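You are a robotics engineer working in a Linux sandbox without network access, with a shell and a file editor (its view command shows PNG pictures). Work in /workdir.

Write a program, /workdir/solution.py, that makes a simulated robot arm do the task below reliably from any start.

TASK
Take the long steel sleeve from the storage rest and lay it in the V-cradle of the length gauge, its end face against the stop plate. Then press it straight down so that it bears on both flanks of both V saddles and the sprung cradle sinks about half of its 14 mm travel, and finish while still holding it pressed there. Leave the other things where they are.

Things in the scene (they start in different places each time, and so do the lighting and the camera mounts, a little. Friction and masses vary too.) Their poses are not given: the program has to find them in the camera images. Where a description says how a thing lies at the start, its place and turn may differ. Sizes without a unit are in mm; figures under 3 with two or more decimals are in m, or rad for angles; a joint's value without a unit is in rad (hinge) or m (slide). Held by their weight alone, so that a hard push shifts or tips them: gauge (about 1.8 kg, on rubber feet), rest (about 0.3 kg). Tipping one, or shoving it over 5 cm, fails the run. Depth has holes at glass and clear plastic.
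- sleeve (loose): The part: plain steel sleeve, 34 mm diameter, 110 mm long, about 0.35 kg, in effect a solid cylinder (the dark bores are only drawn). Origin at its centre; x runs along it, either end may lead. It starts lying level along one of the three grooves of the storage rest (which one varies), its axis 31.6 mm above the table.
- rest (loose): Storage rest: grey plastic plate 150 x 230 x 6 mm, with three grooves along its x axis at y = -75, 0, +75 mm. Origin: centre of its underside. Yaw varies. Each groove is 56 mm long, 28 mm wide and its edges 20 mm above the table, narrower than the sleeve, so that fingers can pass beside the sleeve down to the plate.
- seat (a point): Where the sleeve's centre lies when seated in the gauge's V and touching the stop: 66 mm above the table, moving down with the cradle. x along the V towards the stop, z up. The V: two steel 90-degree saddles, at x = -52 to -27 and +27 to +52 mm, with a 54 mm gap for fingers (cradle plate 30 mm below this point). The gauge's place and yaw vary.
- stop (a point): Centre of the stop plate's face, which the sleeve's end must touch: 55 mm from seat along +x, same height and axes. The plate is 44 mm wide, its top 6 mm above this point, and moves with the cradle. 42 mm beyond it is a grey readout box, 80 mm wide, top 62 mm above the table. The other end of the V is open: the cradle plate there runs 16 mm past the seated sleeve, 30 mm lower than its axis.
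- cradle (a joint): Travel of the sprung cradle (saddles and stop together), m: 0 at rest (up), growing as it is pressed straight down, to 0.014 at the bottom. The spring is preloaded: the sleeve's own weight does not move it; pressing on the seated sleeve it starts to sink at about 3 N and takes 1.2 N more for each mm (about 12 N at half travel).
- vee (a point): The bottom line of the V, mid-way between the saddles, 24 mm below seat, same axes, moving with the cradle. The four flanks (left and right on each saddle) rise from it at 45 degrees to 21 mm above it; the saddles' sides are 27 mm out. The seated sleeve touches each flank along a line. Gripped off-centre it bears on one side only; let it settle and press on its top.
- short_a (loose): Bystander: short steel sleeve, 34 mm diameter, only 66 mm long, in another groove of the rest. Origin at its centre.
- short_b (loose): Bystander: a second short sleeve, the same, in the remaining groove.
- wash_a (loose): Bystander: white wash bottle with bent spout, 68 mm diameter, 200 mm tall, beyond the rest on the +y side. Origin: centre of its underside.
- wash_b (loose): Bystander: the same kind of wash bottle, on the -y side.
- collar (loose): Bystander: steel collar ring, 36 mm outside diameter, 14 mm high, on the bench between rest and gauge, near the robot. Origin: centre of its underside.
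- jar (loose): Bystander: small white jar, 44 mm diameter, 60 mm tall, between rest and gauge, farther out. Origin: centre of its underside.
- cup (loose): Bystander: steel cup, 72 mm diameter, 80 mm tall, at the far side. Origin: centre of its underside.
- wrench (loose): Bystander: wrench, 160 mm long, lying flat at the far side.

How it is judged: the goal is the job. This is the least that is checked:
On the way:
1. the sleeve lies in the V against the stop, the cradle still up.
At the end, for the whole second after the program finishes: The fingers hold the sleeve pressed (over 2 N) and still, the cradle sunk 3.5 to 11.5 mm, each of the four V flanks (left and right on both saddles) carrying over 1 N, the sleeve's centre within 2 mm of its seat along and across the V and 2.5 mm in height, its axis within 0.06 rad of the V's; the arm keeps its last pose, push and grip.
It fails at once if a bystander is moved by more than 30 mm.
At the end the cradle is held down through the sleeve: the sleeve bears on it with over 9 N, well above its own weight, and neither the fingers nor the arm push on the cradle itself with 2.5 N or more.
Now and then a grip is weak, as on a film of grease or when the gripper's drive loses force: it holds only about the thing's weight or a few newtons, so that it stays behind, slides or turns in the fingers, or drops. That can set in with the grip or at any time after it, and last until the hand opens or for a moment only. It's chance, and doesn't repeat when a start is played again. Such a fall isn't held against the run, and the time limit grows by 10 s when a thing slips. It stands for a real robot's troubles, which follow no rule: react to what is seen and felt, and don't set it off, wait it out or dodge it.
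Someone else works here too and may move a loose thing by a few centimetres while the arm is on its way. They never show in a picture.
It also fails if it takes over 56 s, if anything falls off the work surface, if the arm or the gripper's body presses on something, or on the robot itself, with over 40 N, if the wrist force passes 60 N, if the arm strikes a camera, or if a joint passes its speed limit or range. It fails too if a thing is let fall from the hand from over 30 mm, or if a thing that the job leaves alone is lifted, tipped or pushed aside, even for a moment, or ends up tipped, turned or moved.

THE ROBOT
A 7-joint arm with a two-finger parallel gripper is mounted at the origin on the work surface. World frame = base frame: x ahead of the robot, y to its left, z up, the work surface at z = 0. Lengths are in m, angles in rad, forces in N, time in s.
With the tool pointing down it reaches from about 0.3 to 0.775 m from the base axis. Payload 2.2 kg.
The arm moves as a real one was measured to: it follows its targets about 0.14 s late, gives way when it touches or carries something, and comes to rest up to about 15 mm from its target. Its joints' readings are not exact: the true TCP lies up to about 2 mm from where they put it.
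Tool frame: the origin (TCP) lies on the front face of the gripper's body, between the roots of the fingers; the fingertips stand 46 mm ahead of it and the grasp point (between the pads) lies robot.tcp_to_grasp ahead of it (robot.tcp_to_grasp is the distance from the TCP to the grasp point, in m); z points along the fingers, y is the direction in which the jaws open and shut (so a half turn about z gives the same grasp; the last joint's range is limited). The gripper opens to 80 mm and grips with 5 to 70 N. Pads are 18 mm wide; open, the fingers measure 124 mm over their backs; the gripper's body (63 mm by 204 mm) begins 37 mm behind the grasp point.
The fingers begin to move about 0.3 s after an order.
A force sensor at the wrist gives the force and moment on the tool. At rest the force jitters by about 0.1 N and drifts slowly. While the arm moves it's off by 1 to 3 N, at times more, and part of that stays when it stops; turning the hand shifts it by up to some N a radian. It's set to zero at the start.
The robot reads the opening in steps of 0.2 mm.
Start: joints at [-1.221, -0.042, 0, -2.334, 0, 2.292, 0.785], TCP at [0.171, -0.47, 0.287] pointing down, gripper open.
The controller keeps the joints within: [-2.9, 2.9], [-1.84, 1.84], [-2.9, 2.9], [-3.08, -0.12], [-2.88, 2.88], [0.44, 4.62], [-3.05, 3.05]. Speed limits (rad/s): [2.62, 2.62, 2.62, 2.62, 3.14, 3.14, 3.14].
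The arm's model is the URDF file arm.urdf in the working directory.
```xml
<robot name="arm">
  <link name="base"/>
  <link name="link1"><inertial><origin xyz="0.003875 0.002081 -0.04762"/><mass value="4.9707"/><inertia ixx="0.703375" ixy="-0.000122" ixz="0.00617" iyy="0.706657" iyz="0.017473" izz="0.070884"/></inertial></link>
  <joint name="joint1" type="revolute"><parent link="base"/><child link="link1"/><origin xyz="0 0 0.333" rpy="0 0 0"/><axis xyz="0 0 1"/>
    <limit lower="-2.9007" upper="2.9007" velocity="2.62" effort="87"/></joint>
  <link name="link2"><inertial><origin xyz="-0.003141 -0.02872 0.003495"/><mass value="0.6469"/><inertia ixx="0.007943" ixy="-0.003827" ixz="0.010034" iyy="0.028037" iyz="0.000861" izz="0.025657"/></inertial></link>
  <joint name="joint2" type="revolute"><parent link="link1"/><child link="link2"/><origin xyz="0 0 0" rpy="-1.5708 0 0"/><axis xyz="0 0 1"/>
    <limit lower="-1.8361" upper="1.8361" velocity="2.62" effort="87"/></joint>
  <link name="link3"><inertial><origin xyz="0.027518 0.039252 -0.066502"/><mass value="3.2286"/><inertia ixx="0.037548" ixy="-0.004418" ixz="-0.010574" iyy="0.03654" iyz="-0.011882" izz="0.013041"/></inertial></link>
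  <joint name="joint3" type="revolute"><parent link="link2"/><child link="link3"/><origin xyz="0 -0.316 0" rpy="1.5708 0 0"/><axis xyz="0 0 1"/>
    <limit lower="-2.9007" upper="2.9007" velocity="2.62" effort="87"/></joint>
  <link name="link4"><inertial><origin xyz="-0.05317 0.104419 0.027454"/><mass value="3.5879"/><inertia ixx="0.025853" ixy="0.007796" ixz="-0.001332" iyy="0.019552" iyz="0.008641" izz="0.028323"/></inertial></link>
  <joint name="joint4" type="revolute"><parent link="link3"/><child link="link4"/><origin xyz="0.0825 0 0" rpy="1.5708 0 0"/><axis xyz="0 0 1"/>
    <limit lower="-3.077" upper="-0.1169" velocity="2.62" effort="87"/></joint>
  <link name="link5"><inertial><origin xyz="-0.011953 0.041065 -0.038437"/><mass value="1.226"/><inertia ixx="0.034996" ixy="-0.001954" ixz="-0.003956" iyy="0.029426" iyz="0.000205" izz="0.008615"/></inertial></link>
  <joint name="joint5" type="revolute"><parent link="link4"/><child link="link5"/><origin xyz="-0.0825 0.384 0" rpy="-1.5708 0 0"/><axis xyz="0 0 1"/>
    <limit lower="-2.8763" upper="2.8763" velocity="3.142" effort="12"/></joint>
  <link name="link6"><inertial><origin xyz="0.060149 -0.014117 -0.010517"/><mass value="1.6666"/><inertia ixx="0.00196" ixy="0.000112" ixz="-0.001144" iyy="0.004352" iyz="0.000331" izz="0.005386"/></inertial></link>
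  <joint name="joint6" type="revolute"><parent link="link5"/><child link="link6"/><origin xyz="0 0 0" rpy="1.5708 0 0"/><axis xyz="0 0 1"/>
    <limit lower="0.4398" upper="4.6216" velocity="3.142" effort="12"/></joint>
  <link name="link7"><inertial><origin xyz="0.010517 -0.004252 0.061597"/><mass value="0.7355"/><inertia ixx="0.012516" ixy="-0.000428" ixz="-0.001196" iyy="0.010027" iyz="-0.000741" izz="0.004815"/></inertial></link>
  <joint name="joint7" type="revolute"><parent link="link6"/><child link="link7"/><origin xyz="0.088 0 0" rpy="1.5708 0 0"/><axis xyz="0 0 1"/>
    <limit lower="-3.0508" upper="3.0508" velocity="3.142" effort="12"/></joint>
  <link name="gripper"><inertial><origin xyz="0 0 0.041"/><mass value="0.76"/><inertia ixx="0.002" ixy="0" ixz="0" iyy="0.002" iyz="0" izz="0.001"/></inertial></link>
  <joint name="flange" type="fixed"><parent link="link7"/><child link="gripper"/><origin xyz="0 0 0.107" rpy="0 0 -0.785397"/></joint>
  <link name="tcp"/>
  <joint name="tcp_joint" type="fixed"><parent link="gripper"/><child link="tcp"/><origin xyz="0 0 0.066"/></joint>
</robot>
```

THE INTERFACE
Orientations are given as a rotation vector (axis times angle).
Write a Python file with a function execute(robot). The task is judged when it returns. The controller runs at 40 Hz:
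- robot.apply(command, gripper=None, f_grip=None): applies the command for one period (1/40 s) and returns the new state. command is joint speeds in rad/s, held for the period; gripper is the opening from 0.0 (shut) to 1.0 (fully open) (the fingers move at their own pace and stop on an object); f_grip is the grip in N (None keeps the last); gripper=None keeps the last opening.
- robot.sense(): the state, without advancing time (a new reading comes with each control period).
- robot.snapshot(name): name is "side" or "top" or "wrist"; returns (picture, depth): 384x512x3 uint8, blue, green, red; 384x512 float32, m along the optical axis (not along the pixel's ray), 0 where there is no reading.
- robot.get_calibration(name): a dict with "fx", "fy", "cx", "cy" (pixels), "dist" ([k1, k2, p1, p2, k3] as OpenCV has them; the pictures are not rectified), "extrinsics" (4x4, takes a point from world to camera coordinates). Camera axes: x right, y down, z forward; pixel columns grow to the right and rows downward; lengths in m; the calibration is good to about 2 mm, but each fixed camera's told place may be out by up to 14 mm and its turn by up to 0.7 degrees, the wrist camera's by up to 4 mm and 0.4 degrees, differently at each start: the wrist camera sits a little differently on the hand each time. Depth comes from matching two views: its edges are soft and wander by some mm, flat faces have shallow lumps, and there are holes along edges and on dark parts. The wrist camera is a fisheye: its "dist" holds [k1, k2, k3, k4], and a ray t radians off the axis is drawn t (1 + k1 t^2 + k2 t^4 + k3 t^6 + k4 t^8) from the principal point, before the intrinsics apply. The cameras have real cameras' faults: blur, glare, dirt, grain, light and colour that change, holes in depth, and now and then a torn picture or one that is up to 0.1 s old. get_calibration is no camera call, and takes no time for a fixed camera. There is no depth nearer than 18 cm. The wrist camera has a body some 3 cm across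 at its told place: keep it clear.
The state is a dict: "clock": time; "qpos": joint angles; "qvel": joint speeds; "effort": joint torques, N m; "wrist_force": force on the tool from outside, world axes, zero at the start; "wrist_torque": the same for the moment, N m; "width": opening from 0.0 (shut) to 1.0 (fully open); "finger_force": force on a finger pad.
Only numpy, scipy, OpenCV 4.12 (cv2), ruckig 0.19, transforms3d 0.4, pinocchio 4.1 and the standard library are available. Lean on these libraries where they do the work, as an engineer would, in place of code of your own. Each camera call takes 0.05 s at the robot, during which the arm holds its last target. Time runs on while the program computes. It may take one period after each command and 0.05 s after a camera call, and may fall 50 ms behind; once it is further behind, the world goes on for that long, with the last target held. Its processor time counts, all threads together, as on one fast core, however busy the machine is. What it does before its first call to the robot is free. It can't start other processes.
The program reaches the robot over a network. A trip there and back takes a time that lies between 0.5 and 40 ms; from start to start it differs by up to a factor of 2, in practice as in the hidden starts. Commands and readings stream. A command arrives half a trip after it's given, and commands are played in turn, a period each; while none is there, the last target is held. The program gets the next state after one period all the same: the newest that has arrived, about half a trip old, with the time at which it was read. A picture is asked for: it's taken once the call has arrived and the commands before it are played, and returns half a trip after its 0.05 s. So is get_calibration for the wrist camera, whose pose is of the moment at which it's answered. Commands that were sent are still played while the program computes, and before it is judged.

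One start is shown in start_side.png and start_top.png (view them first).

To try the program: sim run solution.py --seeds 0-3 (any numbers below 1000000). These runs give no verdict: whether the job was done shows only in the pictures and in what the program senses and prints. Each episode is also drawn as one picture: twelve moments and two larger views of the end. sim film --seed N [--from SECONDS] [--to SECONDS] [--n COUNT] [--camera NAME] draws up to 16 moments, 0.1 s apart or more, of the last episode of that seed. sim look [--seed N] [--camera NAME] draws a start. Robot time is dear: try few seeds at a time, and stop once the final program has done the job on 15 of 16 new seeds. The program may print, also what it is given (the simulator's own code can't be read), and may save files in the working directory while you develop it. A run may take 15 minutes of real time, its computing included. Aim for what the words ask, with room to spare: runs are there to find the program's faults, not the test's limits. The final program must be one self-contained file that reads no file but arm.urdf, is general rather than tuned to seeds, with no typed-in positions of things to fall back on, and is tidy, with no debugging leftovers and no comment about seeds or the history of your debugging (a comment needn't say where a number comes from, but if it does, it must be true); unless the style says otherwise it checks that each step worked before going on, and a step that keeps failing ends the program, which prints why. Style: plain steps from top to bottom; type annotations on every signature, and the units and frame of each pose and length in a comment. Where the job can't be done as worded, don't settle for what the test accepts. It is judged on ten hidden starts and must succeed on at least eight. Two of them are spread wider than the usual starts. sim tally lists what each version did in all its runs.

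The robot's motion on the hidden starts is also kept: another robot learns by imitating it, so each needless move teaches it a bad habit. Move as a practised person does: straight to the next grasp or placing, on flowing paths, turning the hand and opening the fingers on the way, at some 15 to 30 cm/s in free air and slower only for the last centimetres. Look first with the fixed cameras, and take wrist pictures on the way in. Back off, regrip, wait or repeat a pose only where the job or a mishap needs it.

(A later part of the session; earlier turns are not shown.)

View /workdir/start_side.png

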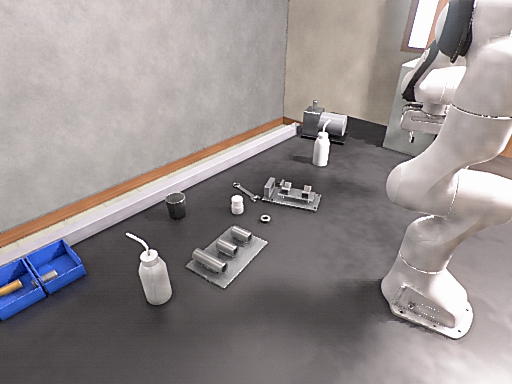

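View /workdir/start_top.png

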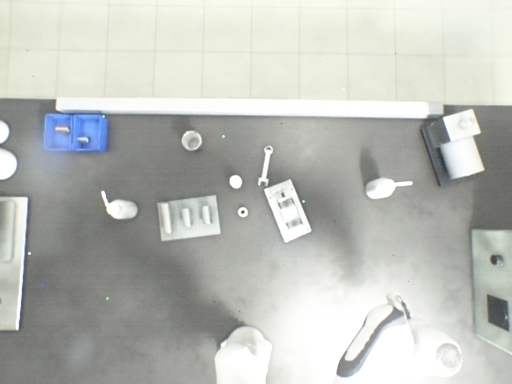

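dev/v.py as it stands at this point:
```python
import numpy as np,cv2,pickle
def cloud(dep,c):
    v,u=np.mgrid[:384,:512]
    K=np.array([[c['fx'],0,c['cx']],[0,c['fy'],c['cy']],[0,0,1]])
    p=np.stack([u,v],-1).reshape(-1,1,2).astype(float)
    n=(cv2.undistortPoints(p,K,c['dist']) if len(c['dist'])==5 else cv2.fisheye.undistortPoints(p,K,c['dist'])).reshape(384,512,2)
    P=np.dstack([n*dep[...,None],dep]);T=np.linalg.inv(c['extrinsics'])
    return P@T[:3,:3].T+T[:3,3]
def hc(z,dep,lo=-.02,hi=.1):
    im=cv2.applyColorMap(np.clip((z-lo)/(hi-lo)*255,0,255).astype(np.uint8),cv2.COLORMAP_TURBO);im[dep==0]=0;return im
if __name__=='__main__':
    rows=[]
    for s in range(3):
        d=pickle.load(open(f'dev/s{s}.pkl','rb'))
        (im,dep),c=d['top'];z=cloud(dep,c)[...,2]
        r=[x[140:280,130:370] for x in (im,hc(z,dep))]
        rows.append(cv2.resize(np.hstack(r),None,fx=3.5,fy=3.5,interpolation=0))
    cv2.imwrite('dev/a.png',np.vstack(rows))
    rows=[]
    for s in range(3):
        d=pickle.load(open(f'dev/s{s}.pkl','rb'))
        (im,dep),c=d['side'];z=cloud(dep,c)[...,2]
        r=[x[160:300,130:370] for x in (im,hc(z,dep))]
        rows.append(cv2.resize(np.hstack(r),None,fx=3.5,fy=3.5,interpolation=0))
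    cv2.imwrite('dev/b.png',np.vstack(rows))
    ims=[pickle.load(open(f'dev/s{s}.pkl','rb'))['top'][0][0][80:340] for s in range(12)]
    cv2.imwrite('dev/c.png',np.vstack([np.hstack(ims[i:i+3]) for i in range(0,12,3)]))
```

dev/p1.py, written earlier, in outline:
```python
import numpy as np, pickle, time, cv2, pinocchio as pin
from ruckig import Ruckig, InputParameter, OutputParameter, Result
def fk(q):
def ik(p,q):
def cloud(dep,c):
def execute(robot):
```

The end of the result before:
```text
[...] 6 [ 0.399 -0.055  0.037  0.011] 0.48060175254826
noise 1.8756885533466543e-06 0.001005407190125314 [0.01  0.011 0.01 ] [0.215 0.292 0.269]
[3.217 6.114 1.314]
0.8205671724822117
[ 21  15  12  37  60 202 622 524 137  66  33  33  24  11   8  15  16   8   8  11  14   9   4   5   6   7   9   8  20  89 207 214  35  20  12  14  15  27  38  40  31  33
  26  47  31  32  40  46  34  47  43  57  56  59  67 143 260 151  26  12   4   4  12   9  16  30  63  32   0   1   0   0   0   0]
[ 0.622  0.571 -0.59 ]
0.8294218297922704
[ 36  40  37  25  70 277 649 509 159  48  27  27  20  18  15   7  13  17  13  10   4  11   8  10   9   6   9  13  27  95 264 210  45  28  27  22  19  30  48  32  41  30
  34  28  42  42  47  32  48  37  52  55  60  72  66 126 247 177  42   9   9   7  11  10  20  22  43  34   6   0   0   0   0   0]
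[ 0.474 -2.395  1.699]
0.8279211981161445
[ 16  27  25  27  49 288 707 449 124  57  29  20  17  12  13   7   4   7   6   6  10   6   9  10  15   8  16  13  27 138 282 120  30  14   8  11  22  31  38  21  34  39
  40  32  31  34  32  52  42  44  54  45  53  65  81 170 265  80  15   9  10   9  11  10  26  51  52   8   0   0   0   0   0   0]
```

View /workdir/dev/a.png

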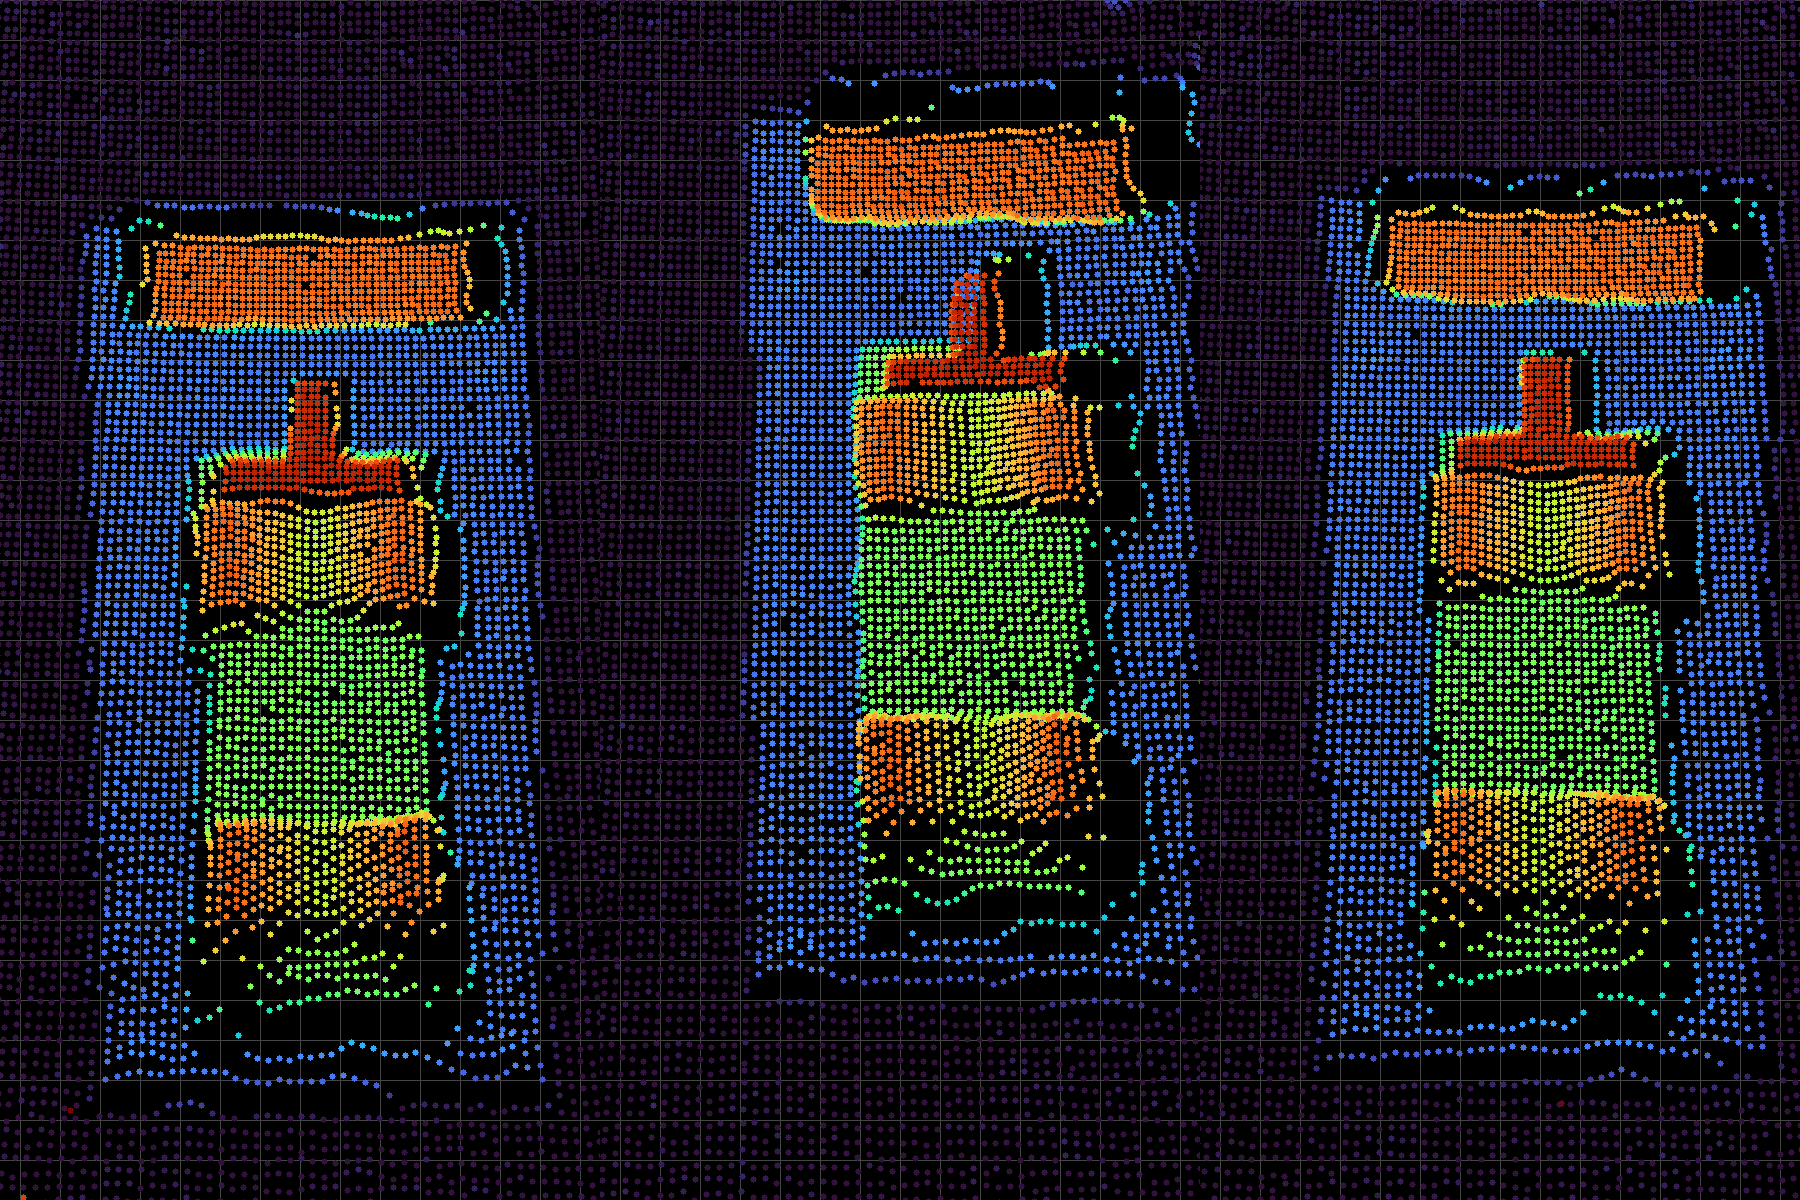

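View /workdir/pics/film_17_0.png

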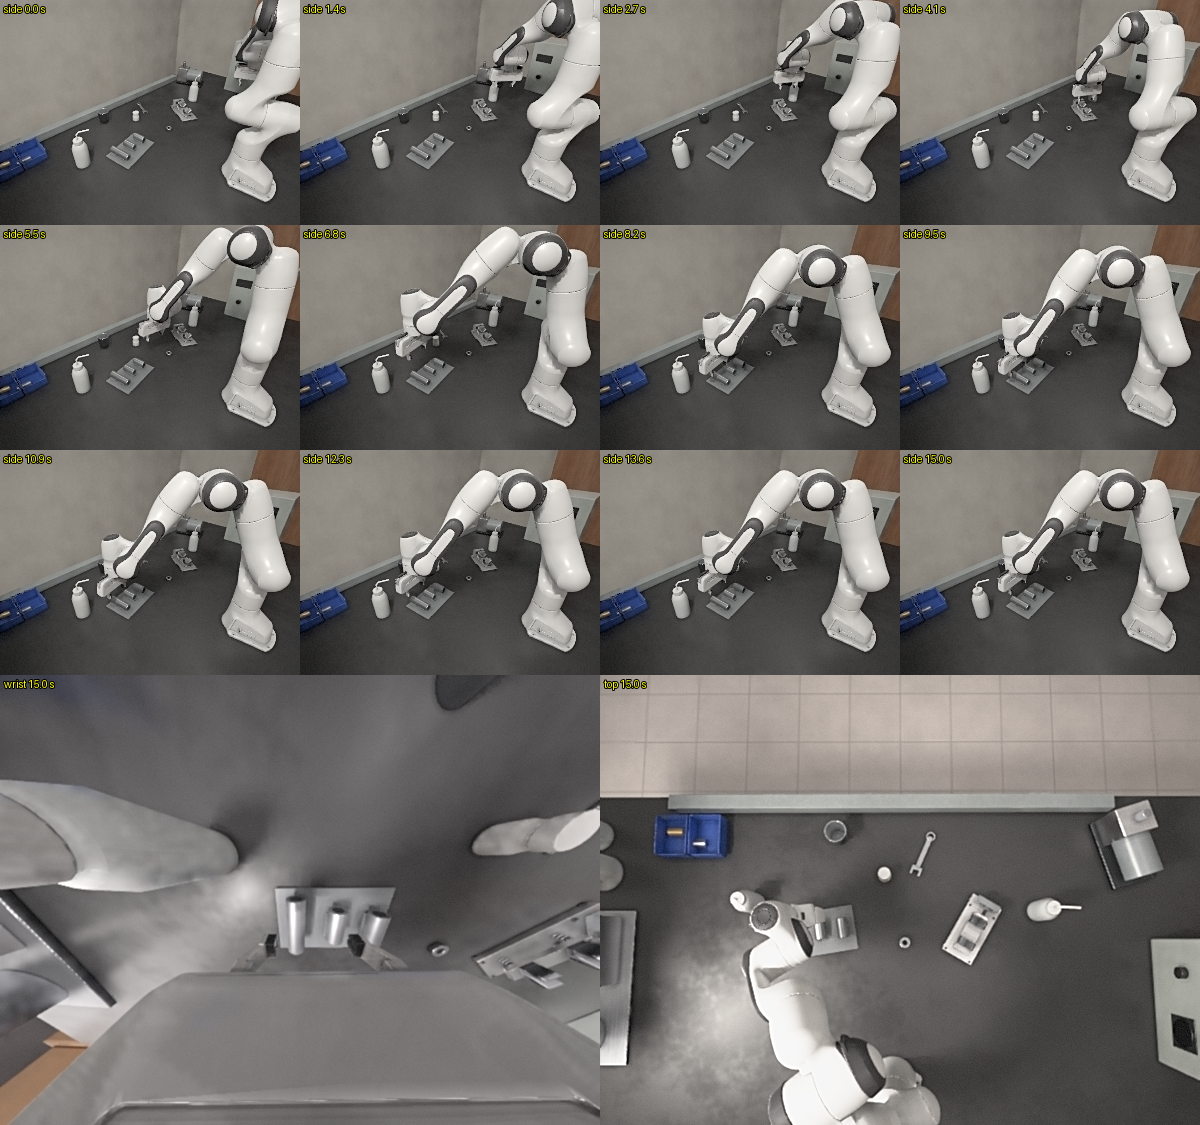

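```bash
cd /workdir; cat > dev/part1.py <<'E'
"""Lay the long sleeve in the gauge's V against the stop, then press the cradle half way down.

Units are m, rad, s and N. Everything is in the world frame unless a comment says otherwise.
A "pose" is [x, y, z, yaw]: for the hand, its grasp point and the heading of the tool's x axis,
with the fingers pointing down; for the gauge, its seat and the heading towards the stop.
"""
from dataclasses import dataclass
from typing import Any, Callable

import cv2
import numpy as np
import pinocchio as pin
from ruckig import InputParameter, Ruckig, Trajectory
from scipy.optimize import least_squares

Array = np.ndarray

DT = 0.025                      # s, control period
UP = np.array([0.0, 0.0, 1.0, 0.0])  # a pose's vertical

RADIUS = 0.017                  # m, sleeve
LENGTH = 0.110                  # m, sleeve
WEIGHT = 3.4                    # N, sleeve
SEAT_Z = 0.066                  # m above the table, axis of the seated sleeve
PRELOAD = 3.0                   # N, push at which the cradle starts to sink
SPRING = 1200.0                 # N/m, cradle
HALF_TRAVEL = 0.007             # m, cradle

# The gauge without its saddles, as blocks standing on the table: x from, x to, half width, top.
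# In m; x along the V from the seat, top above the table.
GAUGE_BLOCKS = np.array([
    [-0.085, 0.122, 0.050, 0.012],   # base
    [-0.071, 0.064, 0.028, 0.036],   # cradle plate
    [0.055, 0.063, 0.022, 0.072],    # stop plate
    [0.063, 0.083, 0.006, 0.072],    # pin behind the stop
    [0.097, 0.119, 0.040, 0.062],    # readout box
])

FULL_OPENING = 0.080            # m between the pads
PICK_OPENING = 0.056            # m between the pads: passes between the sleeve and its neighbours
RELEASE_OPENING = 0.044         # m between the pads
TIP_Z = 0.046                   # m, fingertips along the tool's z
FIRM_GRIP = 45.0                # N
LIGHT_GRIP = 8.0                # N: lets a tilted sleeve swing level

HOVER_Z = 0.215                 # m above the table: grasp point where a descent begins
FAST = 0.28                     # m/s, free air
APPROACH = 0.16                 # m/s, towards and away from things
TOUCH = 0.015                   # m/s, feeling for a contact

# The arm's own controller and friction, rounded from logged motion (joints 3 and 5 estimated).
JOINT_STIFFNESS = np.diag([40.0, 30, 50, 25, 35, 25, 10])        # N m/rad
JOINT_DAMPING = np.diag([4.0, 6, 5, 5, 3, 2, 1])                 # N m s/rad
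FLANGE_STIFFNESS = np.diag([400.0, 400, 400, 15, 15, 15])        # N/m, N m/rad
FLANGE_DAMPING = np.diag([37.0, 37, 37, 2, 2, 2])                # N s/m, N m s/rad
FRICTION = np.array([0.6, 1.4, 0.5, 0.82, 0.4, 0.47, 0.39])      # N m
TORQUE_BIAS = np.array([0.15, -1.2, -0.2, 0.42, 0, 0.06, 0.08])  # N m


class Failure(Exception):
    """The job can't go on."""


class Mishap(Exception):
    """A step went wrong in a way that a new look and a new grasp may mend."""


def turn(yaw: float) -> Array:
    """Rotation matrix about the vertical."""
    return pin.exp3(np.array([0.0, 0.0, yaw]))


def shifted(pose: Array, along: float = 0.0, across: float = 0.0, up: float = 0.0) -> Array:
    """The pose moved along its own axes, by lengths in m."""
    return pose + np.append(turn(pose[3]) @ [along, across, up], 0.0)


def at_height(pose: Array, z: float) -> Array:
    """The pose at z m above the table."""
    return pose + (z - pose[2]) * UP


def local(points: Array, pose: Array) -> Array:
    """World points in the frame that lies on the table under the pose (m)."""
    return (points - [pose[0], pose[1], 0.0]) @ turn(pose[3])


# ---------------------------------------------------------------- motion

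class Stroke:
    """A straight rest-to-rest change of pose. Overlapping strokes add up to a flowing path."""

    def __init__(self, change: Array, speed: float, start: float) -> None:
        length = max(np.linalg.norm(change[:3]), 0.2 * abs(change[3]), 1e-6)  # m; 0.2 m per rad
        request = InputParameter(1)
        request.target_position = [length]
        request.max_velocity, request.max_acceleration, request.max_jerk = [speed], [0.8], [5.0]
        self.profile = Trajectory(1)
        Ruckig(1).calculate(request, self.profile)
        self.direction = change / length
        self.start, self.end = start, start + self.profile.duration

    def at(self, time: float) -> Array:
        """Rows: change of pose so far, its rate, its acceleration."""
        elapsed = min(max(time - self.start, 0.0), self.profile.duration)
        return np.array(self.profile.at_time(elapsed)) * self.direction


class Arm:
    """Makes the hand follow strokes closely, in spite of the arm's lag, sag and friction."""

    def __init__(self, robot: Any) -> None:
        self.model = pin.buildModelFromUrdf("arm.urdf")
        self.data = self.model.createData()
        self.robot = robot
        self.state = robot.sense()
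        self.target = np.array(self.state["qpos"])   # rad, joint target that the arm holds
        self.trim = np.zeros(7)                      # rad, integrated joint error
        self.origin = self.pose()                    # hand pose that the strokes add to
        self.goal = self.origin.copy()               # hand pose at the end of all strokes
        self.strokes: list[Stroke] = []
        self.time = 0.0                              # s along the path
        self.opening = FULL_OPENING                  # m, ordered
        self.grip = FIRM_GRIP                        # N, ordered
        self.load = 0.0                              # N, expected downward force on the hand
        self.touching = False                        # in contact the trim must not wind up
        self.forces = [np.array(self.state["wrist_force"])]

    def tool(self) -> Array:
        """4x4, tool to world, from the newest joint readings."""
        pin.framesForwardKinematics(self.model, self.data, np.array(self.state["qpos"]))
        return self.data.oMf[self.model.getFrameId("tcp")].homogeneous

    def pose(self) -> Array:
        """Measured hand pose."""
        tool = self.tool()
        grasp_point = tool[:3, 3] + self.robot.tcp_to_grasp * tool[:3, 2]
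        return np.append(grasp_point, np.arctan2(tool[1, 0], tool[0, 0]))

    def width(self) -> float:
        """Measured opening, m."""
        return self.state["width"] * FULL_OPENING

    def force(self, periods: int = 2) -> Array:
        """Mean wrist force of the last periods, N: along the hand's heading, across it, up."""
        return np.mean(self.forces[-periods:], axis=0) @ turn(self.goal[3])

    def head_for(self, goal: Array, speed: float) -> None:
        """Add a stroke, starting now, so that the path ends at this hand pose."""
        self.strokes.append(Stroke(goal - self.goal, speed, self.time))
        self.goal = goal.copy()

    def halt(self) -> None:
        """Drop the rest of a slow path and stay where the hand is."""
        self.origin = np.append(self.pose()[:3], self.path(self.time)[0, 3])
        self.goal = self.origin.copy()
        self.strokes = []

    def brake(self) -> None:
        """Drop the rest of a fast path and come smoothly to rest."""
        pose, rate, _ = self.path(self.time)
        speed = max(np.linalg.norm(rate[:3]), 0.2 * abs(rate[3]), 1e-3)
        coast = Stroke(rate, speed, 0.0)             # one second's worth of the present rate
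        coast = Stroke(rate, speed, self.time - 1.0)
        self.origin = pose - coast.at(self.time)[0]
        self.goal = self.origin + rate
        self.strokes = [coast]

    def path(self, time: float) -> Array:
        """Rows: wanted hand pose, its rate, its acceleration."""
        rows = sum((stroke.at(time) for stroke in self.strokes), np.zeros((3, 4)))
        rows[0] += self.origin
        return rows

    def follow(self, early: float = 0.0, until: Callable[[], bool] = lambda: False) -> bool:
        """Follow the path to `early` s before its end. True if `until` cut that short."""
        end = max((stroke.end for stroke in self.strokes), default=self.time)
        return self.run(end - early - self.time, until)

    def run(self, seconds: float, until: Callable[[], bool] = lambda: False) -> bool:
        """Follow the path for a time. True if `until` cut that short."""
        for _ in range(round(seconds / DT)):
            self.step()
            if until():
                return True
        return False

    def read(self, state: dict) -> None:
        """Take in a new state. The path waits for the arm if commands were long in coming."""
        self.time += min(state["clock"] - self.state["clock"], 2.5 * DT)
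        self.state = state
        self.forces.append(np.array(state["wrist_force"]))

    def step(self) -> None:
        """One control period: lead the joint target by what the path's torques need."""
        q, q_rate = np.array(self.state["qpos"]), np.array(self.state["qvel"])
        tool, position = self.tool(), self.pose()[:3]
        flange_id = self.model.getFrameId("gripper")
        lever = position - self.data.oMf[flange_id].translation
        flange = pin.computeFrameJacobian(self.model, self.data, q, flange_id, pin.LOCAL_WORLD_ALIGNED)
        elbow = 0.1 * np.eye(7)[2]                   # a weak wish to keep joint 3 at zero
        inverse = np.linalg.inv(np.vstack([flange[:3] - pin.skew(lever) @ flange[3:], 0.3 * flange[3:], elbow]))
        jacobian = np.vstack([flange[:3] - pin.skew(lever) @ flange[3:], flange[3:], elbow])
        inverse = np.linalg.solve(jacobian.T @ jacobian + 1e-5 * np.eye(7), jacobian.T)
        to_joints = inverse[:, [0, 1, 2, 5]]         # from a change of pose

        due, due_rate, _ = self.path(self.time - 0.02)   # what the newest reading should show
        coming, rate, acceleration = self.path(self.time + DT)
        attitude = turn(due[3]) @ np.diag([1.0, -1.0, -1.0])
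        error = inverse @ np.r_[due[:3] - position, pin.log3(attitude @ tool[:3, :3].T), -elbow @ q]
        if not self.touching:
            self.trim = np.clip(self.trim + KI * DT * np.clip(error, -0.004, 0.004), -0.04, 0.04)

        stiffness = JOINT_STIFFNESS + flange.T @ FLANGE_STIFFNESS @ flange
        damping = JOINT_DAMPING + flange.T @ FLANGE_DAMPING @ flange
        inertia = pin.crba(self.model, self.data, q)
        torque = (inertia @ (to_joints @ acceleration + KD * (to_joints @ due_rate - q_rate))
                  + damping @ to_joints @ rate
                  + KF * FRICTION * np.tanh((to_joints @ rate + KL * error) / V0)
                  + TORQUE_BIAS + self.load * jacobian[2])
        wanted = (q + (1 + KP) * error + to_joints @ (coming - due) + self.trim
                  + np.linalg.solve(stiffness, torque))
        command = (wanted - self.target) / DT
        command /= max(1.0, np.abs(command).max() / 1.8)   # rad/s, well under the speed limits
        self.target += command * DT
        self.read(self.robot.apply(command, gripper=self.opening / FULL_OPENING, f_grip=self.grip))

KI,KD,KF,KL,V0,KP=5.,8.,.85,5.,.012,1.5
E
sed -i '/coast = Stroke(rate, speed, 0.0)/d; /inverse = np.linalg.inv(np.vstack/d; s/coast = Stroke(rate, speed, self.time - 1.0)/coast = Stroke(rate, speed, self.time - 1.0)   # 1 s long at this rate: it slows from now/' dev/part1.py
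cat > dev/osim.py <<'E'
import sys;sys.path.insert(0,'dev')
import part1 as S,numpy as np,pinocchio as pin,time
np.set_printoptions(precision=2,suppress=True,linewidth=170)
class R:
    tcp_to_grasp=.0374
    def __init__(s,fs,dl):
        s.M=pin.buildModelFromUrdf('arm.urdf');s.D=s.M.createData();s.q=np.array([-1.221,-.042,0,-2.334,0,2.292,.785]);s.v=np.zeros(7);s.t=0;s.h=[s.q.copy()]*20;s.fs=fs;s.dl=dl;s.f=np.zeros(7);s.c=[]
    def sense(s):return dict(clock=s.t,qpos=s.q.copy(),qvel=s.v+np.random.randn(7)*.001,wrist_force=np.zeros(3),width=1)
    def apply(s,c,**k):
        h=.005;s.c.append(c);J=pin.computeFrameJacobian(s.M,s.D,s.q,s.M.getFrameId('gripper'),pin.LOCAL_WORLD_ALIGNED);M=pin.crba(s.M,s.D,s.q)+np.diag([.1,.27,.1,.14,.06,.06,.035])
        K=S.JOINT_STIFFNESS+J.T@S.FLANGE_STIFFNESS@J;D=S.JOINT_DAMPING+J.T@S.FLANGE_DAMPING@J;A=np.linalg.inv(M+h*D);F=S.FRICTION*s.fs*h
        for i in range(5):
            s.h.append(s.h[-1]+c*h);v=A@(M@s.v+h*(K@(s.h[-1-s.dl]-s.q)-S.TORQUE_BIAS*s.fs)+s.f)
            for _ in range(5):
                for j in range(7):
                    n=min(max(s.f[j]-v[j]/A[j,j],-F[j]),F[j]);v+=A[:,j]*(n-s.f[j]);s.f[j]=n
            s.v=v;s.q=s.q+h*v
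        s.t+=.025;return s.sense()
def test(fs,dl):
    r=R(fs,dl);a=S.Arm(r);E=[];o=[]
    def u():E.append((a.pose()-a.path(a.time-.02)[0])[:3]*1e3);return False
    for g,sp,e in [([.5,.2,.2,.2],.28,.3),([.51,.21,.08,.2],.16,0),([.51,.21,.065,.2],.015,0),([.52,.212,.065,.2],.015,0),([.52,.212,.065,.2],.015,-1)]:
        a.head_for(np.array(g),sp);a.follow(e,u);n=np.linalg.norm(E,axis=1);o+=[n.max(),n[-1]];E.clear()
    return np.array(o+[np.abs(r.c[-20:]).max()])
for P in [(5,8,.85,5,.012,1.5),(5,8,.85,10,.012,1.5),(3,5,.85,5,.012,1),(8,10,.85,5,.012,2),(5,8,.85,5,.025,1.5),(5,8,1,3,.012,1.5)]:
    S.KI,S.KD,S.KF,S.KL,S.V0,S.KP=P;print(P)
    for fs,dl in[(1,4),(.7,4),(1.3,4),(1,9)]:print('  ',fs,dl,test(fs,dl))
E
python3 dev/osim.py
cat > dev/v2.py <<'E'
import sys;sys.path.insert(0,'dev')
from v import *
d=pickle.load(open('dev/w0.pkl','rb'));r=[]
for i in (0,2,3):
    (im,dep),q,c=d['pics'][i];print(dep[dep>0].min());r.append(hc(cloud(dep,c)[...,2],dep))
cv2.imwrite('dev/a.png',np.hstack(r))
E
python3 dev/v2.py
```

View /workdir/dev/a.png

```text
(5, 8, 0.85, 5, 0.012, 1.5)
   1 4 [1.29 1.   1.6  0.76 0.95 0.31 0.9  0.55 0.54 0.23 0.02]
   0.7 4 [1.46 1.   1.81 0.74 0.75 0.23 0.72 0.35 0.35 0.14 0.01]
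   1.3 4 [2.32 1.01 1.54 0.73 0.88 0.29 1.15 0.66 0.66 0.25 0.02]
   1 9 [3.02 2.09 2.91 2.3  2.11 0.47 0.79 0.65 0.62 0.4  0.02]
(5, 8, 0.85, 10, 0.012, 1.5)
   1 4 [1.28 1.01 1.6  0.63 0.86 0.23 0.79 0.5  0.5  0.2  0.01]
   0.7 4 [1.46 0.99 1.82 0.53 0.65 0.24 0.73 0.21 0.21 0.18 0.01]
   1.3 4 [2.3  1.02 1.53 0.64 0.88 0.26 1.05 0.58 0.58 0.28 0.02]
   1 9 [3.01 2.06 2.91 1.96 1.68 0.43 0.6  0.55 0.56 0.44 0.02]
(3, 5, 0.85, 5, 0.012, 1)
   1 4 [1.86 1.23 2.04 1.08 1.1  0.42 0.96 0.59 0.59 0.36 0.01]
   0.7 4 [2.   1.39 2.45 1.1  0.96 0.33 0.77 0.45 0.45 0.27 0.01]
   1.3 4 [3.1  1.05 1.86 0.93 1.08 0.45 1.31 1.   0.95 0.41 0.01]
   1 9 [4.07 2.19 3.41 2.92 2.72 0.56 0.75 0.49 0.5  0.5  0.01]
(8, 10, 0.85, 5, 0.012, 2)
   1 4 [1.03 0.76 1.28 0.58 0.83 0.24 0.84 0.43 0.43 0.11 0.03]
   0.7 4 [1.13 0.73 1.38 0.55 0.65 0.2  0.72 0.18 0.18 0.08 0.02]
   1.3 4 [1.81 0.87 1.21 0.59 0.85 0.21 1.02 0.55 0.55 0.16 0.03]
   1 9 [2.44 2.16 2.7  1.84 1.62 0.22 0.81 0.49 0.49 0.32 0.04]
(5, 8, 0.85, 5, 0.025, 1.5)
   1 4 [1.33 1.04 1.63 0.74 1.06 0.4  1.04 0.58 0.58 0.26 0.02]
   0.7 4 [1.49 1.02 1.78 0.73 0.98 0.41 0.88 0.46 0.46 0.1  0.02]
   1.3 4 [2.31 1.05 1.6  0.75 1.08 0.38 1.33 0.74 0.74 0.28 0.02]
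   1 9 [2.97 2.05 3.01 2.29 2.14 0.28 0.94 0.77 0.74 0.47 0.03]
(5, 8, 1, 3, 0.012, 1.5)
   1 4 [1.35 0.96 1.61 0.85 0.98 0.36 0.87 0.5  0.5  0.25 0.02]
   0.7 4 [1.81 1.26 2.   0.84 0.77 0.24 0.76 0.33 0.33 0.14 0.02]
   1.3 4 [1.73 0.97 1.56 0.8  0.95 0.37 1.13 0.66 0.66 0.28 0.02]
   1 9 [2.67 2.09 3.03 2.41 2.23 0.52 0.89 0.64 0.63 0.36 0.02]
0.18000363
0.18000062
0.18000025
```

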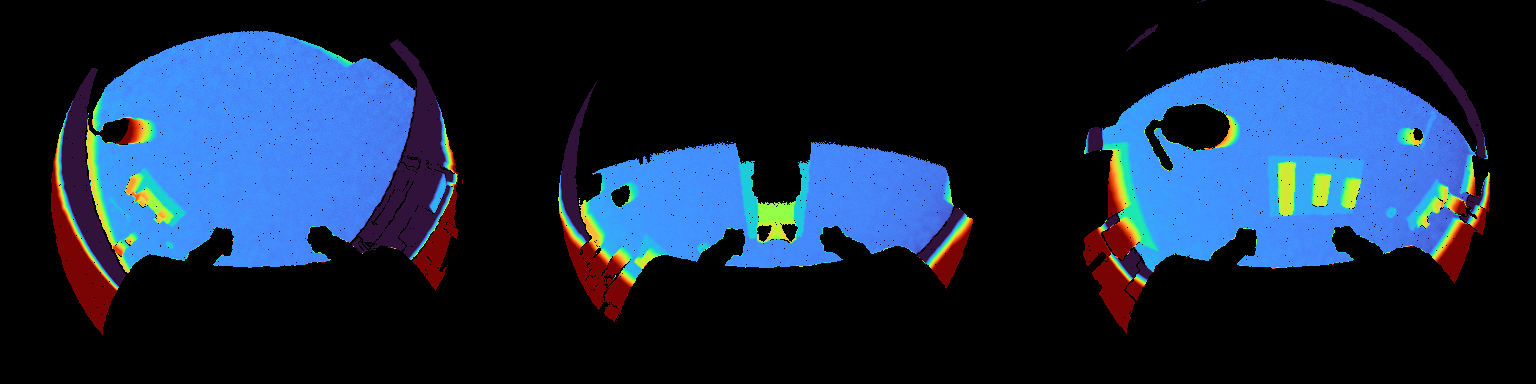

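```bash
cd /workdir; python3 - <<'E'
s=open('dev/part1.py').read()
s=s[:s.index('\nKI,KD')]
s=s.replace('KI * DT','TRIM_GAIN * DT').replace('KD * (','RATE_GAIN * (').replace('KF * FRICTION','0.85 * FRICTION').replace('KL * error) / V0','8.0 * error) / 0.015').replace('1 + KP','1 + ERROR_GAIN')
s=s.replace('''0.08])  # N m
''','''0.08])  # N m

# Feedback on the joint error, on top of the arm's own.
ERROR_GAIN = 1.5
TRIM_GAIN = 6.0                 # 1/s
RATE_GAIN = 8.0                 # 1/s
''')
open('solution.py','w').write(s)
E
cat >> solution.py <<'E'


# ---------------------------------------------------------------- seeing

@dataclass
class Sleeve:
    pose: Array    # centre and heading of the axis
    slope: float   # rise of the axis per length, along that heading


class Camera:
    """Turns depth pictures into world points, with the table as the reference for tilt and height."""

    def __init__(self, arm: Arm, name: str) -> None:
        self.arm, self.name = arm, name
        told = arm.robot.get_calibration(name)
        matrix = np.array([[told["fx"], 0, told["cx"]], [0, told["fy"], told["cy"]], [0, 0, 1]])
        self.mount = np.linalg.inv(told["extrinsics"])   # 4x4, camera to world (wrist: to tool)
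        undistort, self.window = cv2.undistortPoints, np.s_[0:384, 0:512]
        if name == "wrist":
            self.mount = np.linalg.inv(arm.tool()) @ self.mount
            undistort, self.window = cv2.fisheye.undistortPoints, np.s_[80:272, 120:392]
        pixels = np.dstack(np.mgrid[self.window][::-1]).astype(np.float32).reshape(-1, 1, 2)
        flat = undistort(pixels, matrix, np.array(told["dist"], float)).reshape(-1, 2)
        self.rays = np.c_[flat, np.ones(len(flat))] @ self.mount[:3, :3].T   # in the mount's frame
        self.depth = np.zeros(len(flat))                 # m, newest picture

    def look(self, centre: Array, radius: float) -> Array:
        """Take a picture; return its points (m) within `radius` of the vertical through `centre`."""
        base = self.arm.tool() if self.name == "wrist" else np.eye(4)
        self.depth = self.arm.robot.snapshot(self.name)[1][self.window].ravel()
        self.arm.read(self.arm.robot.sense())
        eye = (base @ self.mount)[:3, 3]
        seen = self.depth > 0
        points = (self.rays[seen] * self.depth[seen, None]) @ base[:3, :3].T + eye
        points = points[np.hypot(points[:, 0] - centre[0], points[:, 1] - centre[1]) < radius]
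        if len(points) < 500:
            return points

        sample = points[::len(points) // 2500 + 1]
        basis = np.c_[sample[:, :2] - eye[:2], np.ones(len(sample))]
        counts, edges = np.histogram(sample[:, 2], np.arange(-0.05, 0.05, 0.004))
        plane = np.array([0.0, 0.0, edges[counts.argmax()] + 0.002])
        for band in (0.008, 0.005, 0.004, 0.003):        # m
            table = np.abs(sample[:, 2] - basis @ plane) < band
            plane = np.linalg.lstsq(basis[table], sample[table, 2], rcond=None)[0]
        level = pin.exp3(np.array([-plane[1], plane[0], 0.0]))
        return (points - eye) @ level.T + eye - [0.0, 0.0, plane[2]]

    def sideways_error(self, opening: float) -> float:
        """How far off the tool's middle (m, along its y) the newest picture puts the open fingers.

        The fingers are too near for depth, so they show as holes."""
        eye = self.mount[:3, 3]
        x, y, _ = (eye + self.rays * ((TIP_Z - eye[2]) / self.rays[:, 2:])).T   # m, tool frame
        reach = 0.007                                    # m, either side of each finger's inner edge
        strips = [(np.abs(x) < 0.006) & (np.abs(y - side * opening / 2) < reach) for side in (-1, 1)]
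        left, right = (np.mean(self.depth[strip] == 0) for strip in strips)
        edges = np.quantile(y[strips[0]], left), np.quantile(y[strips[1]], 1 - right)
        return float(np.clip(np.mean(edges), -0.005, 0.005))


def probe_heights(points: Array, centre: Array, radius: float, yaws: Array,
                  probes: Array) -> tuple[Array, Array]:
    """Lay a pattern of probes (x, y in m) on each raised spot within `radius`, at each yaw.

    Returns those poses, and for each the heights under its probes (m; NaN where nothing was seen)."""
    cell = 0.005                                         # m
    size = int(2 * (radius + 0.17) / cell)
    corner = centre[:2] - size * cell / 2
    index = np.rint((points[:, :2] - corner) / cell).astype(int)
    inside = (index.min(axis=1) >= 0) & (index.max(axis=1) < size)
    grid = np.full(size * size, -1.0, np.float32)
    np.maximum.at(grid, index[inside] @ [size, 1], points[inside, 2].astype(np.float32))
    grid = np.where(grid > -1, grid, cv2.medianBlur(grid.reshape(size, size), 3).ravel())
    grid[grid <= -1] = np.nan

    spots = np.flatnonzero((grid > 0.025) & (grid < 0.115))
    places = np.c_[np.c_[spots // size, spots % size] * cell + corner, grid[spots]]
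    near = np.linalg.norm(places[:, :2] - centre[:2], axis=1) < radius
    steps = np.array([np.rint(probes @ turn(yaw)[:2, :2].T / cell).astype(int) @ [size, 1] for yaw in yaws])
    poses = np.c_[np.repeat(places[near], len(yaws), axis=0), np.tile(yaws, near.sum())]
    return poses, grid[spots[near, None, None] + steps].reshape(len(poses), len(probes))


def gauge_distance(points: Array) -> Array:
    """Roughly the signed distance (m) from points in the gauge's local frame to its surface."""
    x, y, z = points[:, 0], np.abs(points[:, 1]), points[:, 2]
    flank = (z - (SEAT_Z - 0.024) - y) / np.sqrt(2)
    saddles = np.maximum.reduce([np.abs(np.abs(x) - 0.0395) - 0.0125, y - 0.028, z - 0.063, flank])
    blocks = [np.maximum.reduce([back - x, x - front, y - side, z - top])
              for back, front, side, top in GAUGE_BLOCKS]
    return np.minimum.reduce([z, saddles, *blocks])


def find_gauge(points: Array, centre: Array, radius: float, yaws: Array, noise: float) -> Array | None:
    """Pose of the gauge, if its seat is within `radius` of `centre`. `noise` (m) is that of the points."""
    probes = np.mgrid[-0.088:0.14:0.014, -0.06:0.061:0.02].reshape(2, -1).T
    levels = np.arange(0.001, 0.08, 0.002)
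    columns = np.c_[np.repeat(probes, len(levels), axis=0), np.tile(levels, len(probes))]
    shape = 0.002 * (gauge_distance(columns).reshape(len(probes), -1) < 0).sum(axis=1)
    poses, heights = probe_heights(points, centre, radius, yaws, probes)
    if not len(poses):
        return None
    misfit = np.fmin(np.abs(heights - shape.astype(np.float32)), 0.02).mean(axis=1)
    pose = at_height(poses[np.argmin(misfit - 0.012 * np.isnan(heights).mean(axis=1))], SEAT_Z)

    x, y, z = local(points, pose).T
    on_gauge = points[(x > -0.095) & (x < 0.13) & (np.abs(y) < 0.058) & (z > 0.008) & (z < 0.08)]
    if len(on_gauge) < 300:
        return None
    on_gauge = on_gauge[::len(on_gauge) // 2500 + 1]
    fit = least_squares(lambda p: gauge_distance(local(on_gauge, np.insert(p, 2, SEAT_Z))), pose[[0, 1, 3]],
                        loss="soft_l1", f_scale=noise, x_scale=[0.01, 0.01, 0.1], ftol=1e-4, max_nfev=12)
    raised = on_gauge[:, 2] > 0.03
    matched = np.abs(fit.fun[raised]) < 2.5 * noise
    return np.insert(fit.x, 2, SEAT_Z) if matched.sum() > max(300, 0.8 * raised.sum()) else None


def fit_sleeve(points: Array, guess: Array, noise: float) -> Sleeve | None:
    """Fit a cylinder near the guessed pose; accept it only if it is as long as the long sleeve."""
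    near = local(points, guess)
    x, y, z = near[(np.abs(near[:, 0]) < 0.08) & (np.abs(near[:, 1]) < 0.03)].T

    def across_and_above(p: Array) -> Array:
        """Offsets (m) from the axis y = p0 + p1 x, z = p2 + p3 x."""
        return np.array([y - p[0] - p[1] * x, (z - p[2] - p[3] * x) / np.hypot(1, p[3])])

    crest = (np.abs(x) < 0.04) & (np.abs(y) < 0.006)
    if crest.sum() < 15:
        return None
    axis = np.array([0.0, 0.0, guess[2], np.polyfit(x[crest], z[crest], 1)[0]])
    for _ in range(2):
        across, above = across_and_above(axis)
        upper = (np.abs(x) < 0.045) & (above > 0.003) & (np.hypot(across, above) < RADIUS + 0.008)
        if upper.sum() < 30:
            return None
        axis = least_squares(lambda p: np.hypot(*across_and_above(p)[:, upper]) - RADIUS, axis, loss="soft_l1",
                             f_scale=noise, x_scale=[0.01, 0.1, 0.01, 0.1], ftol=1e-3, max_nfev=8).x

    across, above = across_and_above(axis)
    strip = np.abs(across) < 0.011
    on_top = strip & (above > 0.006) & (np.abs(np.hypot(across, above) - RADIUS) < 2.5 * noise)
    if on_top.sum() < 30:
        return None
    back, front = np.quantile(x[on_top], [0.01, 0.99])
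    length = (front - back) / 0.98 * np.hypot(1, axis[3])
    if abs(length - LENGTH) > 0.010 + 2 * noise or on_top[strip & (x > back) & (x < front)].mean() < 0.8:
        return None
    middle = (back + front) / 2 + RADIUS * axis[3] / np.hypot(1, axis[3])
    pose = at_height(shifted(guess, middle, axis[0] + axis[1] * middle), axis[2] + axis[3] * middle)
    pose[3] += np.arctan(axis[1])
    return Sleeve(pose, axis[3])


def find_sleeve(points: Array, centre: Array, radius: float, heading: float, noise: float) -> Sleeve | None:
    """The long sleeve within `radius` of `centre`, its yaw within a quarter turn of `heading`."""
    stations = np.linspace(-0.045, 0.045, 9)             # m along the sleeve
    probes = np.array([(x, y) for y in (0.0, -0.026, 0.026) for x in stations] + [(-0.066, 0), (0.066, 0)])
    poses, heights = probe_heights(points, centre, radius, heading + np.radians(np.arange(-90, 90, 7.5)), probes)
    heights -= poses[:, 2:3]
    crooked = np.fmin(np.abs(heights[:, :9] + heights[:, 8::-1]) / 2, 0.02).mean(axis=1)
    crowded = np.minimum(np.fmax(heights[:, 9:] + 0.02, 0.0), 0.02)
    misfit = crooked + crowded[:, :18].mean(axis=1) + 0.3 * crowded[:, 18:].mean(axis=1)
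    poses = poses[np.argsort(misfit)]
    for _ in range(5):
        if not len(poses):
            break
        sleeve = fit_sleeve(points, poses[0] - RADIUS * UP, noise)
        if sleeve:
            return sleeve
        poses = poses[np.linalg.norm(poses[:, :2] - poses[0, :2], axis=1) > 0.02]
    return None
E
cat > dev/t1.py <<'E'
import sys;sys.path[:0]=['.','dev']
import solution as S,numpy as np,pickle,time
from p1 import fk
np.set_printoptions(precision=4,suppress=True,linewidth=170)
class A:
    def __init__(s):s.robot=s
    def get_calibration(s,n):return s.c
    def snapshot(s,n):return s.p
    def tool(s):return fk(s.q)
    def sense(s):pass
    def read(s,x):pass
a=A();C=np.array([.5,0]);G={};T=time.process_time
for i in range(12):
    d=pickle.load(open(f'dev/s{i}.pkl','rb'));a.q=d['s']['qpos'];print('--',i)
    for n in('top','side'):
        a.p,a.c=d[n];t0=T();c=S.Camera(a,n);P=c.look(C,.6);t1=T();g=S.find_gauge(P,C,.48,np.radians(np.arange(-180,180,10)),.003);t2=T();s=S.find_sleeve(P,C,.48,0,.003)
        print(n,g,s,np.diff([t0,t1,t2,T()]).round(2))
        if n=='top':
            G[i]=g,s
            for k,p in((1,s.pose),(-1,g)):
                b=np.median(P[(P[:,2]>.12)&(P[:,2]<.22)&(P[:,1]*k>.3)&(P[:,0]>.35)&(P[:,0]<.8)],0);print('     bottle',b[:2],S.local(b,p)[:2])
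    a.p,a.c=d['wrist'];c=S.Camera(a,'wrist');c.look(C,.5);print('side err',c.sideways_error(.08)*1e3)
for i in range(3):
    d=pickle.load(open(f'dev/w{i}.pkl','rb'));g,s=G[i]
    for k in (0,1,2,3):
        a.p,a.q,a.c=d['pics'][k];c=S.Camera(a,'wrist');t0=T();P=c.look(g if k<3 else s.pose,.25)
        print(i,k,round(c.sideways_error(.08)*1e3,2),S.find_gauge(P,g,.07,g[3]+np.radians(np.arange(-24,25,6)),.001) if k==1 else S.find_sleeve(P,s.pose,.08,0,.001) if k==3 else '',round(T()-t0,3))
E
OMP_NUM_THREADS=1 python3 dev/t1.py
```

```text
-- 0
top [ 0.4794 -0.2603  0.066  -0.556 ] Sleeve(pose=array([0.489 , 0.3139, 0.0277, 0.1524]), slope=np.float64(0.02807027968101687)) [0.38 1.91 0.03]
     bottle [0.5881 0.4488] [0.1184 0.1183]
     bottle [ 0.5513 -0.4826] [ 0.1784 -0.1509]
side None None [0.04 0.61 0.1 ]
side err 1.5630533648535831
-- 1
top [ 0.5338 -0.2121  0.066  -2.6269] Sleeve(pose=array([ 0.4958,  0.0751,  0.0312, -0.1299]), slope=np.float64(-0.039364786549206415)) [0.05 0.51 0.04]
     bottle [0.5815 0.5224] [0.0271 0.4546]
     bottle [ 0.5735 -0.5061] [0.1102 0.2754]
side [ 0.54   -0.2302  0.066   0.5536] None [0.04 0.1  0.1 ]
side err -2.7099159084913347
-- 2
top [ 0.5452 -0.2603  0.066   2.6575] Sleeve(pose=array([ 0.5691,  0.2205,  0.0324, -0.2342]), slope=np.float64(-0.015544562630855524)) [0.05 0.21 0.05]
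     bottle [0.5582 0.5107] [-0.0779  0.2797]
     bottle [ 0.5739 -0.4943] [-0.1344  0.1938]
side None None [0.06 0.2  0.08]
side err 0.2018514729352633
-- 3
top [ 0.4095 -0.2069  0.066   0.082 ] Sleeve(pose=array([ 0.3973,  0.1719,  0.0331, -0.2181]), slope=np.float64(0.032342383943127204)) [0.04 0.62 0.04]
     bottle [0.6406 0.4272] [0.1824 0.3019]
     bottle [ 0.6214 -0.4493] [ 0.1914 -0.2589]
side [ 0.4033 -0.1948  0.066   0.1228] None [0.04 0.12 0.09]
side err 0.29730494007622
-- 4
top [ 0.4864 -0.1214  0.066   2.6547] Sleeve(pose=array([ 0.4333,  0.2984,  0.0283, -0.2616]), slope=np.float64(-0.04173482464618343)) [0.04 0.5  0.04]
     bottle [0.5498 0.4801] [0.0656 0.2057]
     bottle [ 0.5875 -0.4777] [-0.2561  0.2676]
side None Sleeve(pose=array([ 0.4344,  0.2925,  0.0308, -0.1942]), slope=np.float64(-0.012648681763026103)) [0.04 1.73 0.06]
side err -0.25990697850895167
-- 5
top [ 0.5915 -0.1975  0.066  -0.4741] Sleeve(pose=array([ 0.6588,  0.1992,  0.0301, -0.0465]), slope=np.float64(-0.04735669722689627)) [0.05 0.73 0.04]
     bottle [0.5312 0.4467] [-0.139   0.2413]
     bottle [ 0.5697 -0.4324] [ 0.0878 -0.219 ]
side None None [0.05 0.1  0.1 ]
side err 0.4570937751984493
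-- 6
top [ 0.623  -0.2178  0.066   2.9981] Sleeve(pose=array([ 0.637 ,  0.2499,  0.0306, -0.1266]), slope=np.float64(0.011331210435162633)) [0.05 0.39 0.05]
     bottle [0.5559 0.4802] [-0.1095  0.2181]
     bottle [ 0.5386 -0.5013] [0.0431 0.2926]
side [ 0.619  -0.2116  0.066   2.9366] Sleeve(pose=array([ 0.6365,  0.2519,  0.0296, -0.136 ]), slope=np.float64(0.0019367713759436505)) [0.05 0.11 0.05]
side err 1.2491286017729948
-- 7
top [ 0.5776 -0.2805  0.066   2.8277] Sleeve(pose=array([0.5475, 0.0658, 0.0285, 0.3337]), slope=np.float64(-0.05141425506464685)) [0.06 1.92 0.05]
     bottle [0.5162 0.4316] [0.0903 0.3559]
     bottle [ 0.5561 -0.4989] [-0.047   0.2144]
side None None [0.05 0.1  0.08]
side err -1.2382516796082579
-- 8
top [ 0.5041 -0.1642  0.066   0.3142] Sleeve(pose=array([ 0.5401,  0.1231,  0.0287, -0.1638]), slope=np.float64(0.04762232492816325)) [0.05 0.44 0.05]
     bottle [0.5336 0.4355] [-0.0574  0.3072]
     bottle [ 0.5203 -0.49  ] [-0.0853 -0.3149]
side [ 0.5057 -0.1732  0.066   0.3239] None [0.05 0.18 0.1 ]
side err -1.3968020733518132
-- 9
top [ 0.5189 -0.1742  0.066   0.3295] Sleeve(pose=array([0.4629, 0.3944, 0.0302, 0.2237]), slope=np.float64(0.027498117372716718)) [0.04 0.12 0.06]
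     bottle [0.6276 0.4922] [0.1823 0.0588]
     bottle [ 0.6353 -0.4713] [ 0.0139 -0.3187]
side [ 0.5141 -0.1812  0.066   0.2947] Sleeve(pose=array([0.4519, 0.3915, 0.0315, 0.3371]), slope=np.float64(0.0002687242178668867)) [0.06 0.12 0.05]
side err 1.3899570900467728
-- 10
top [ 0.5335 -0.2008  0.066   2.7548] Sleeve(pose=array([0.4864, 0.1523, 0.0287, 0.1308]), slope=np.float64(-0.019184202449347404)) [0.06 0.49 0.05]
     bottle [0.5679 0.4564] [0.1205 0.2908]
     bottle [ 0.5474 -0.492 ] [-0.1228  0.2644]
side None None [0.06 0.11 0.1 ]
side err -2.6529028660314538
-- 11
top [ 0.541  -0.3292  0.066   2.6106] Sleeve(pose=array([ 0.5558,  0.2193,  0.029 , -0.1559]), slope=np.float64(0.08178578769595396)) [0.05 0.45 0.04]
     bottle [0.5303 0.4673] [-0.0637  0.2411]
     bottle [ 0.54   -0.4854] [-0.0783  0.1353]
side None None [0.04 0.1  0.08]
side err 1.0091440816252377
0 0 1.42  0.009
0 1 1.06 [ 0.4704 -0.2599  0.066  -0.5275] 0.025
0 2 1.62  0.007
0 3 1.65 Sleeve(pose=array([0.4746, 0.3139, 0.0315, 0.1681]), slope=np.float64(0.00041130920154880483)) 0.022
1 0 -2.89  0.007
1 1 -2.58 None 0.025
1 2 -2.11  0.006
1 3 -2.21 Sleeve(pose=array([ 0.501 ,  0.0763,  0.0314, -0.0647]), slope=np.float64(0.00020468149913025152)) 0.022
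2 0 -0.04  0.007
2 1 0.69 None 0.025
2 2 0.07  0.006
2 3 0.33 Sleeve(pose=array([ 0.5617,  0.2189,  0.0311, -0.321 ]), slope=np.float64(0.004663725334745507)) 0.024
```

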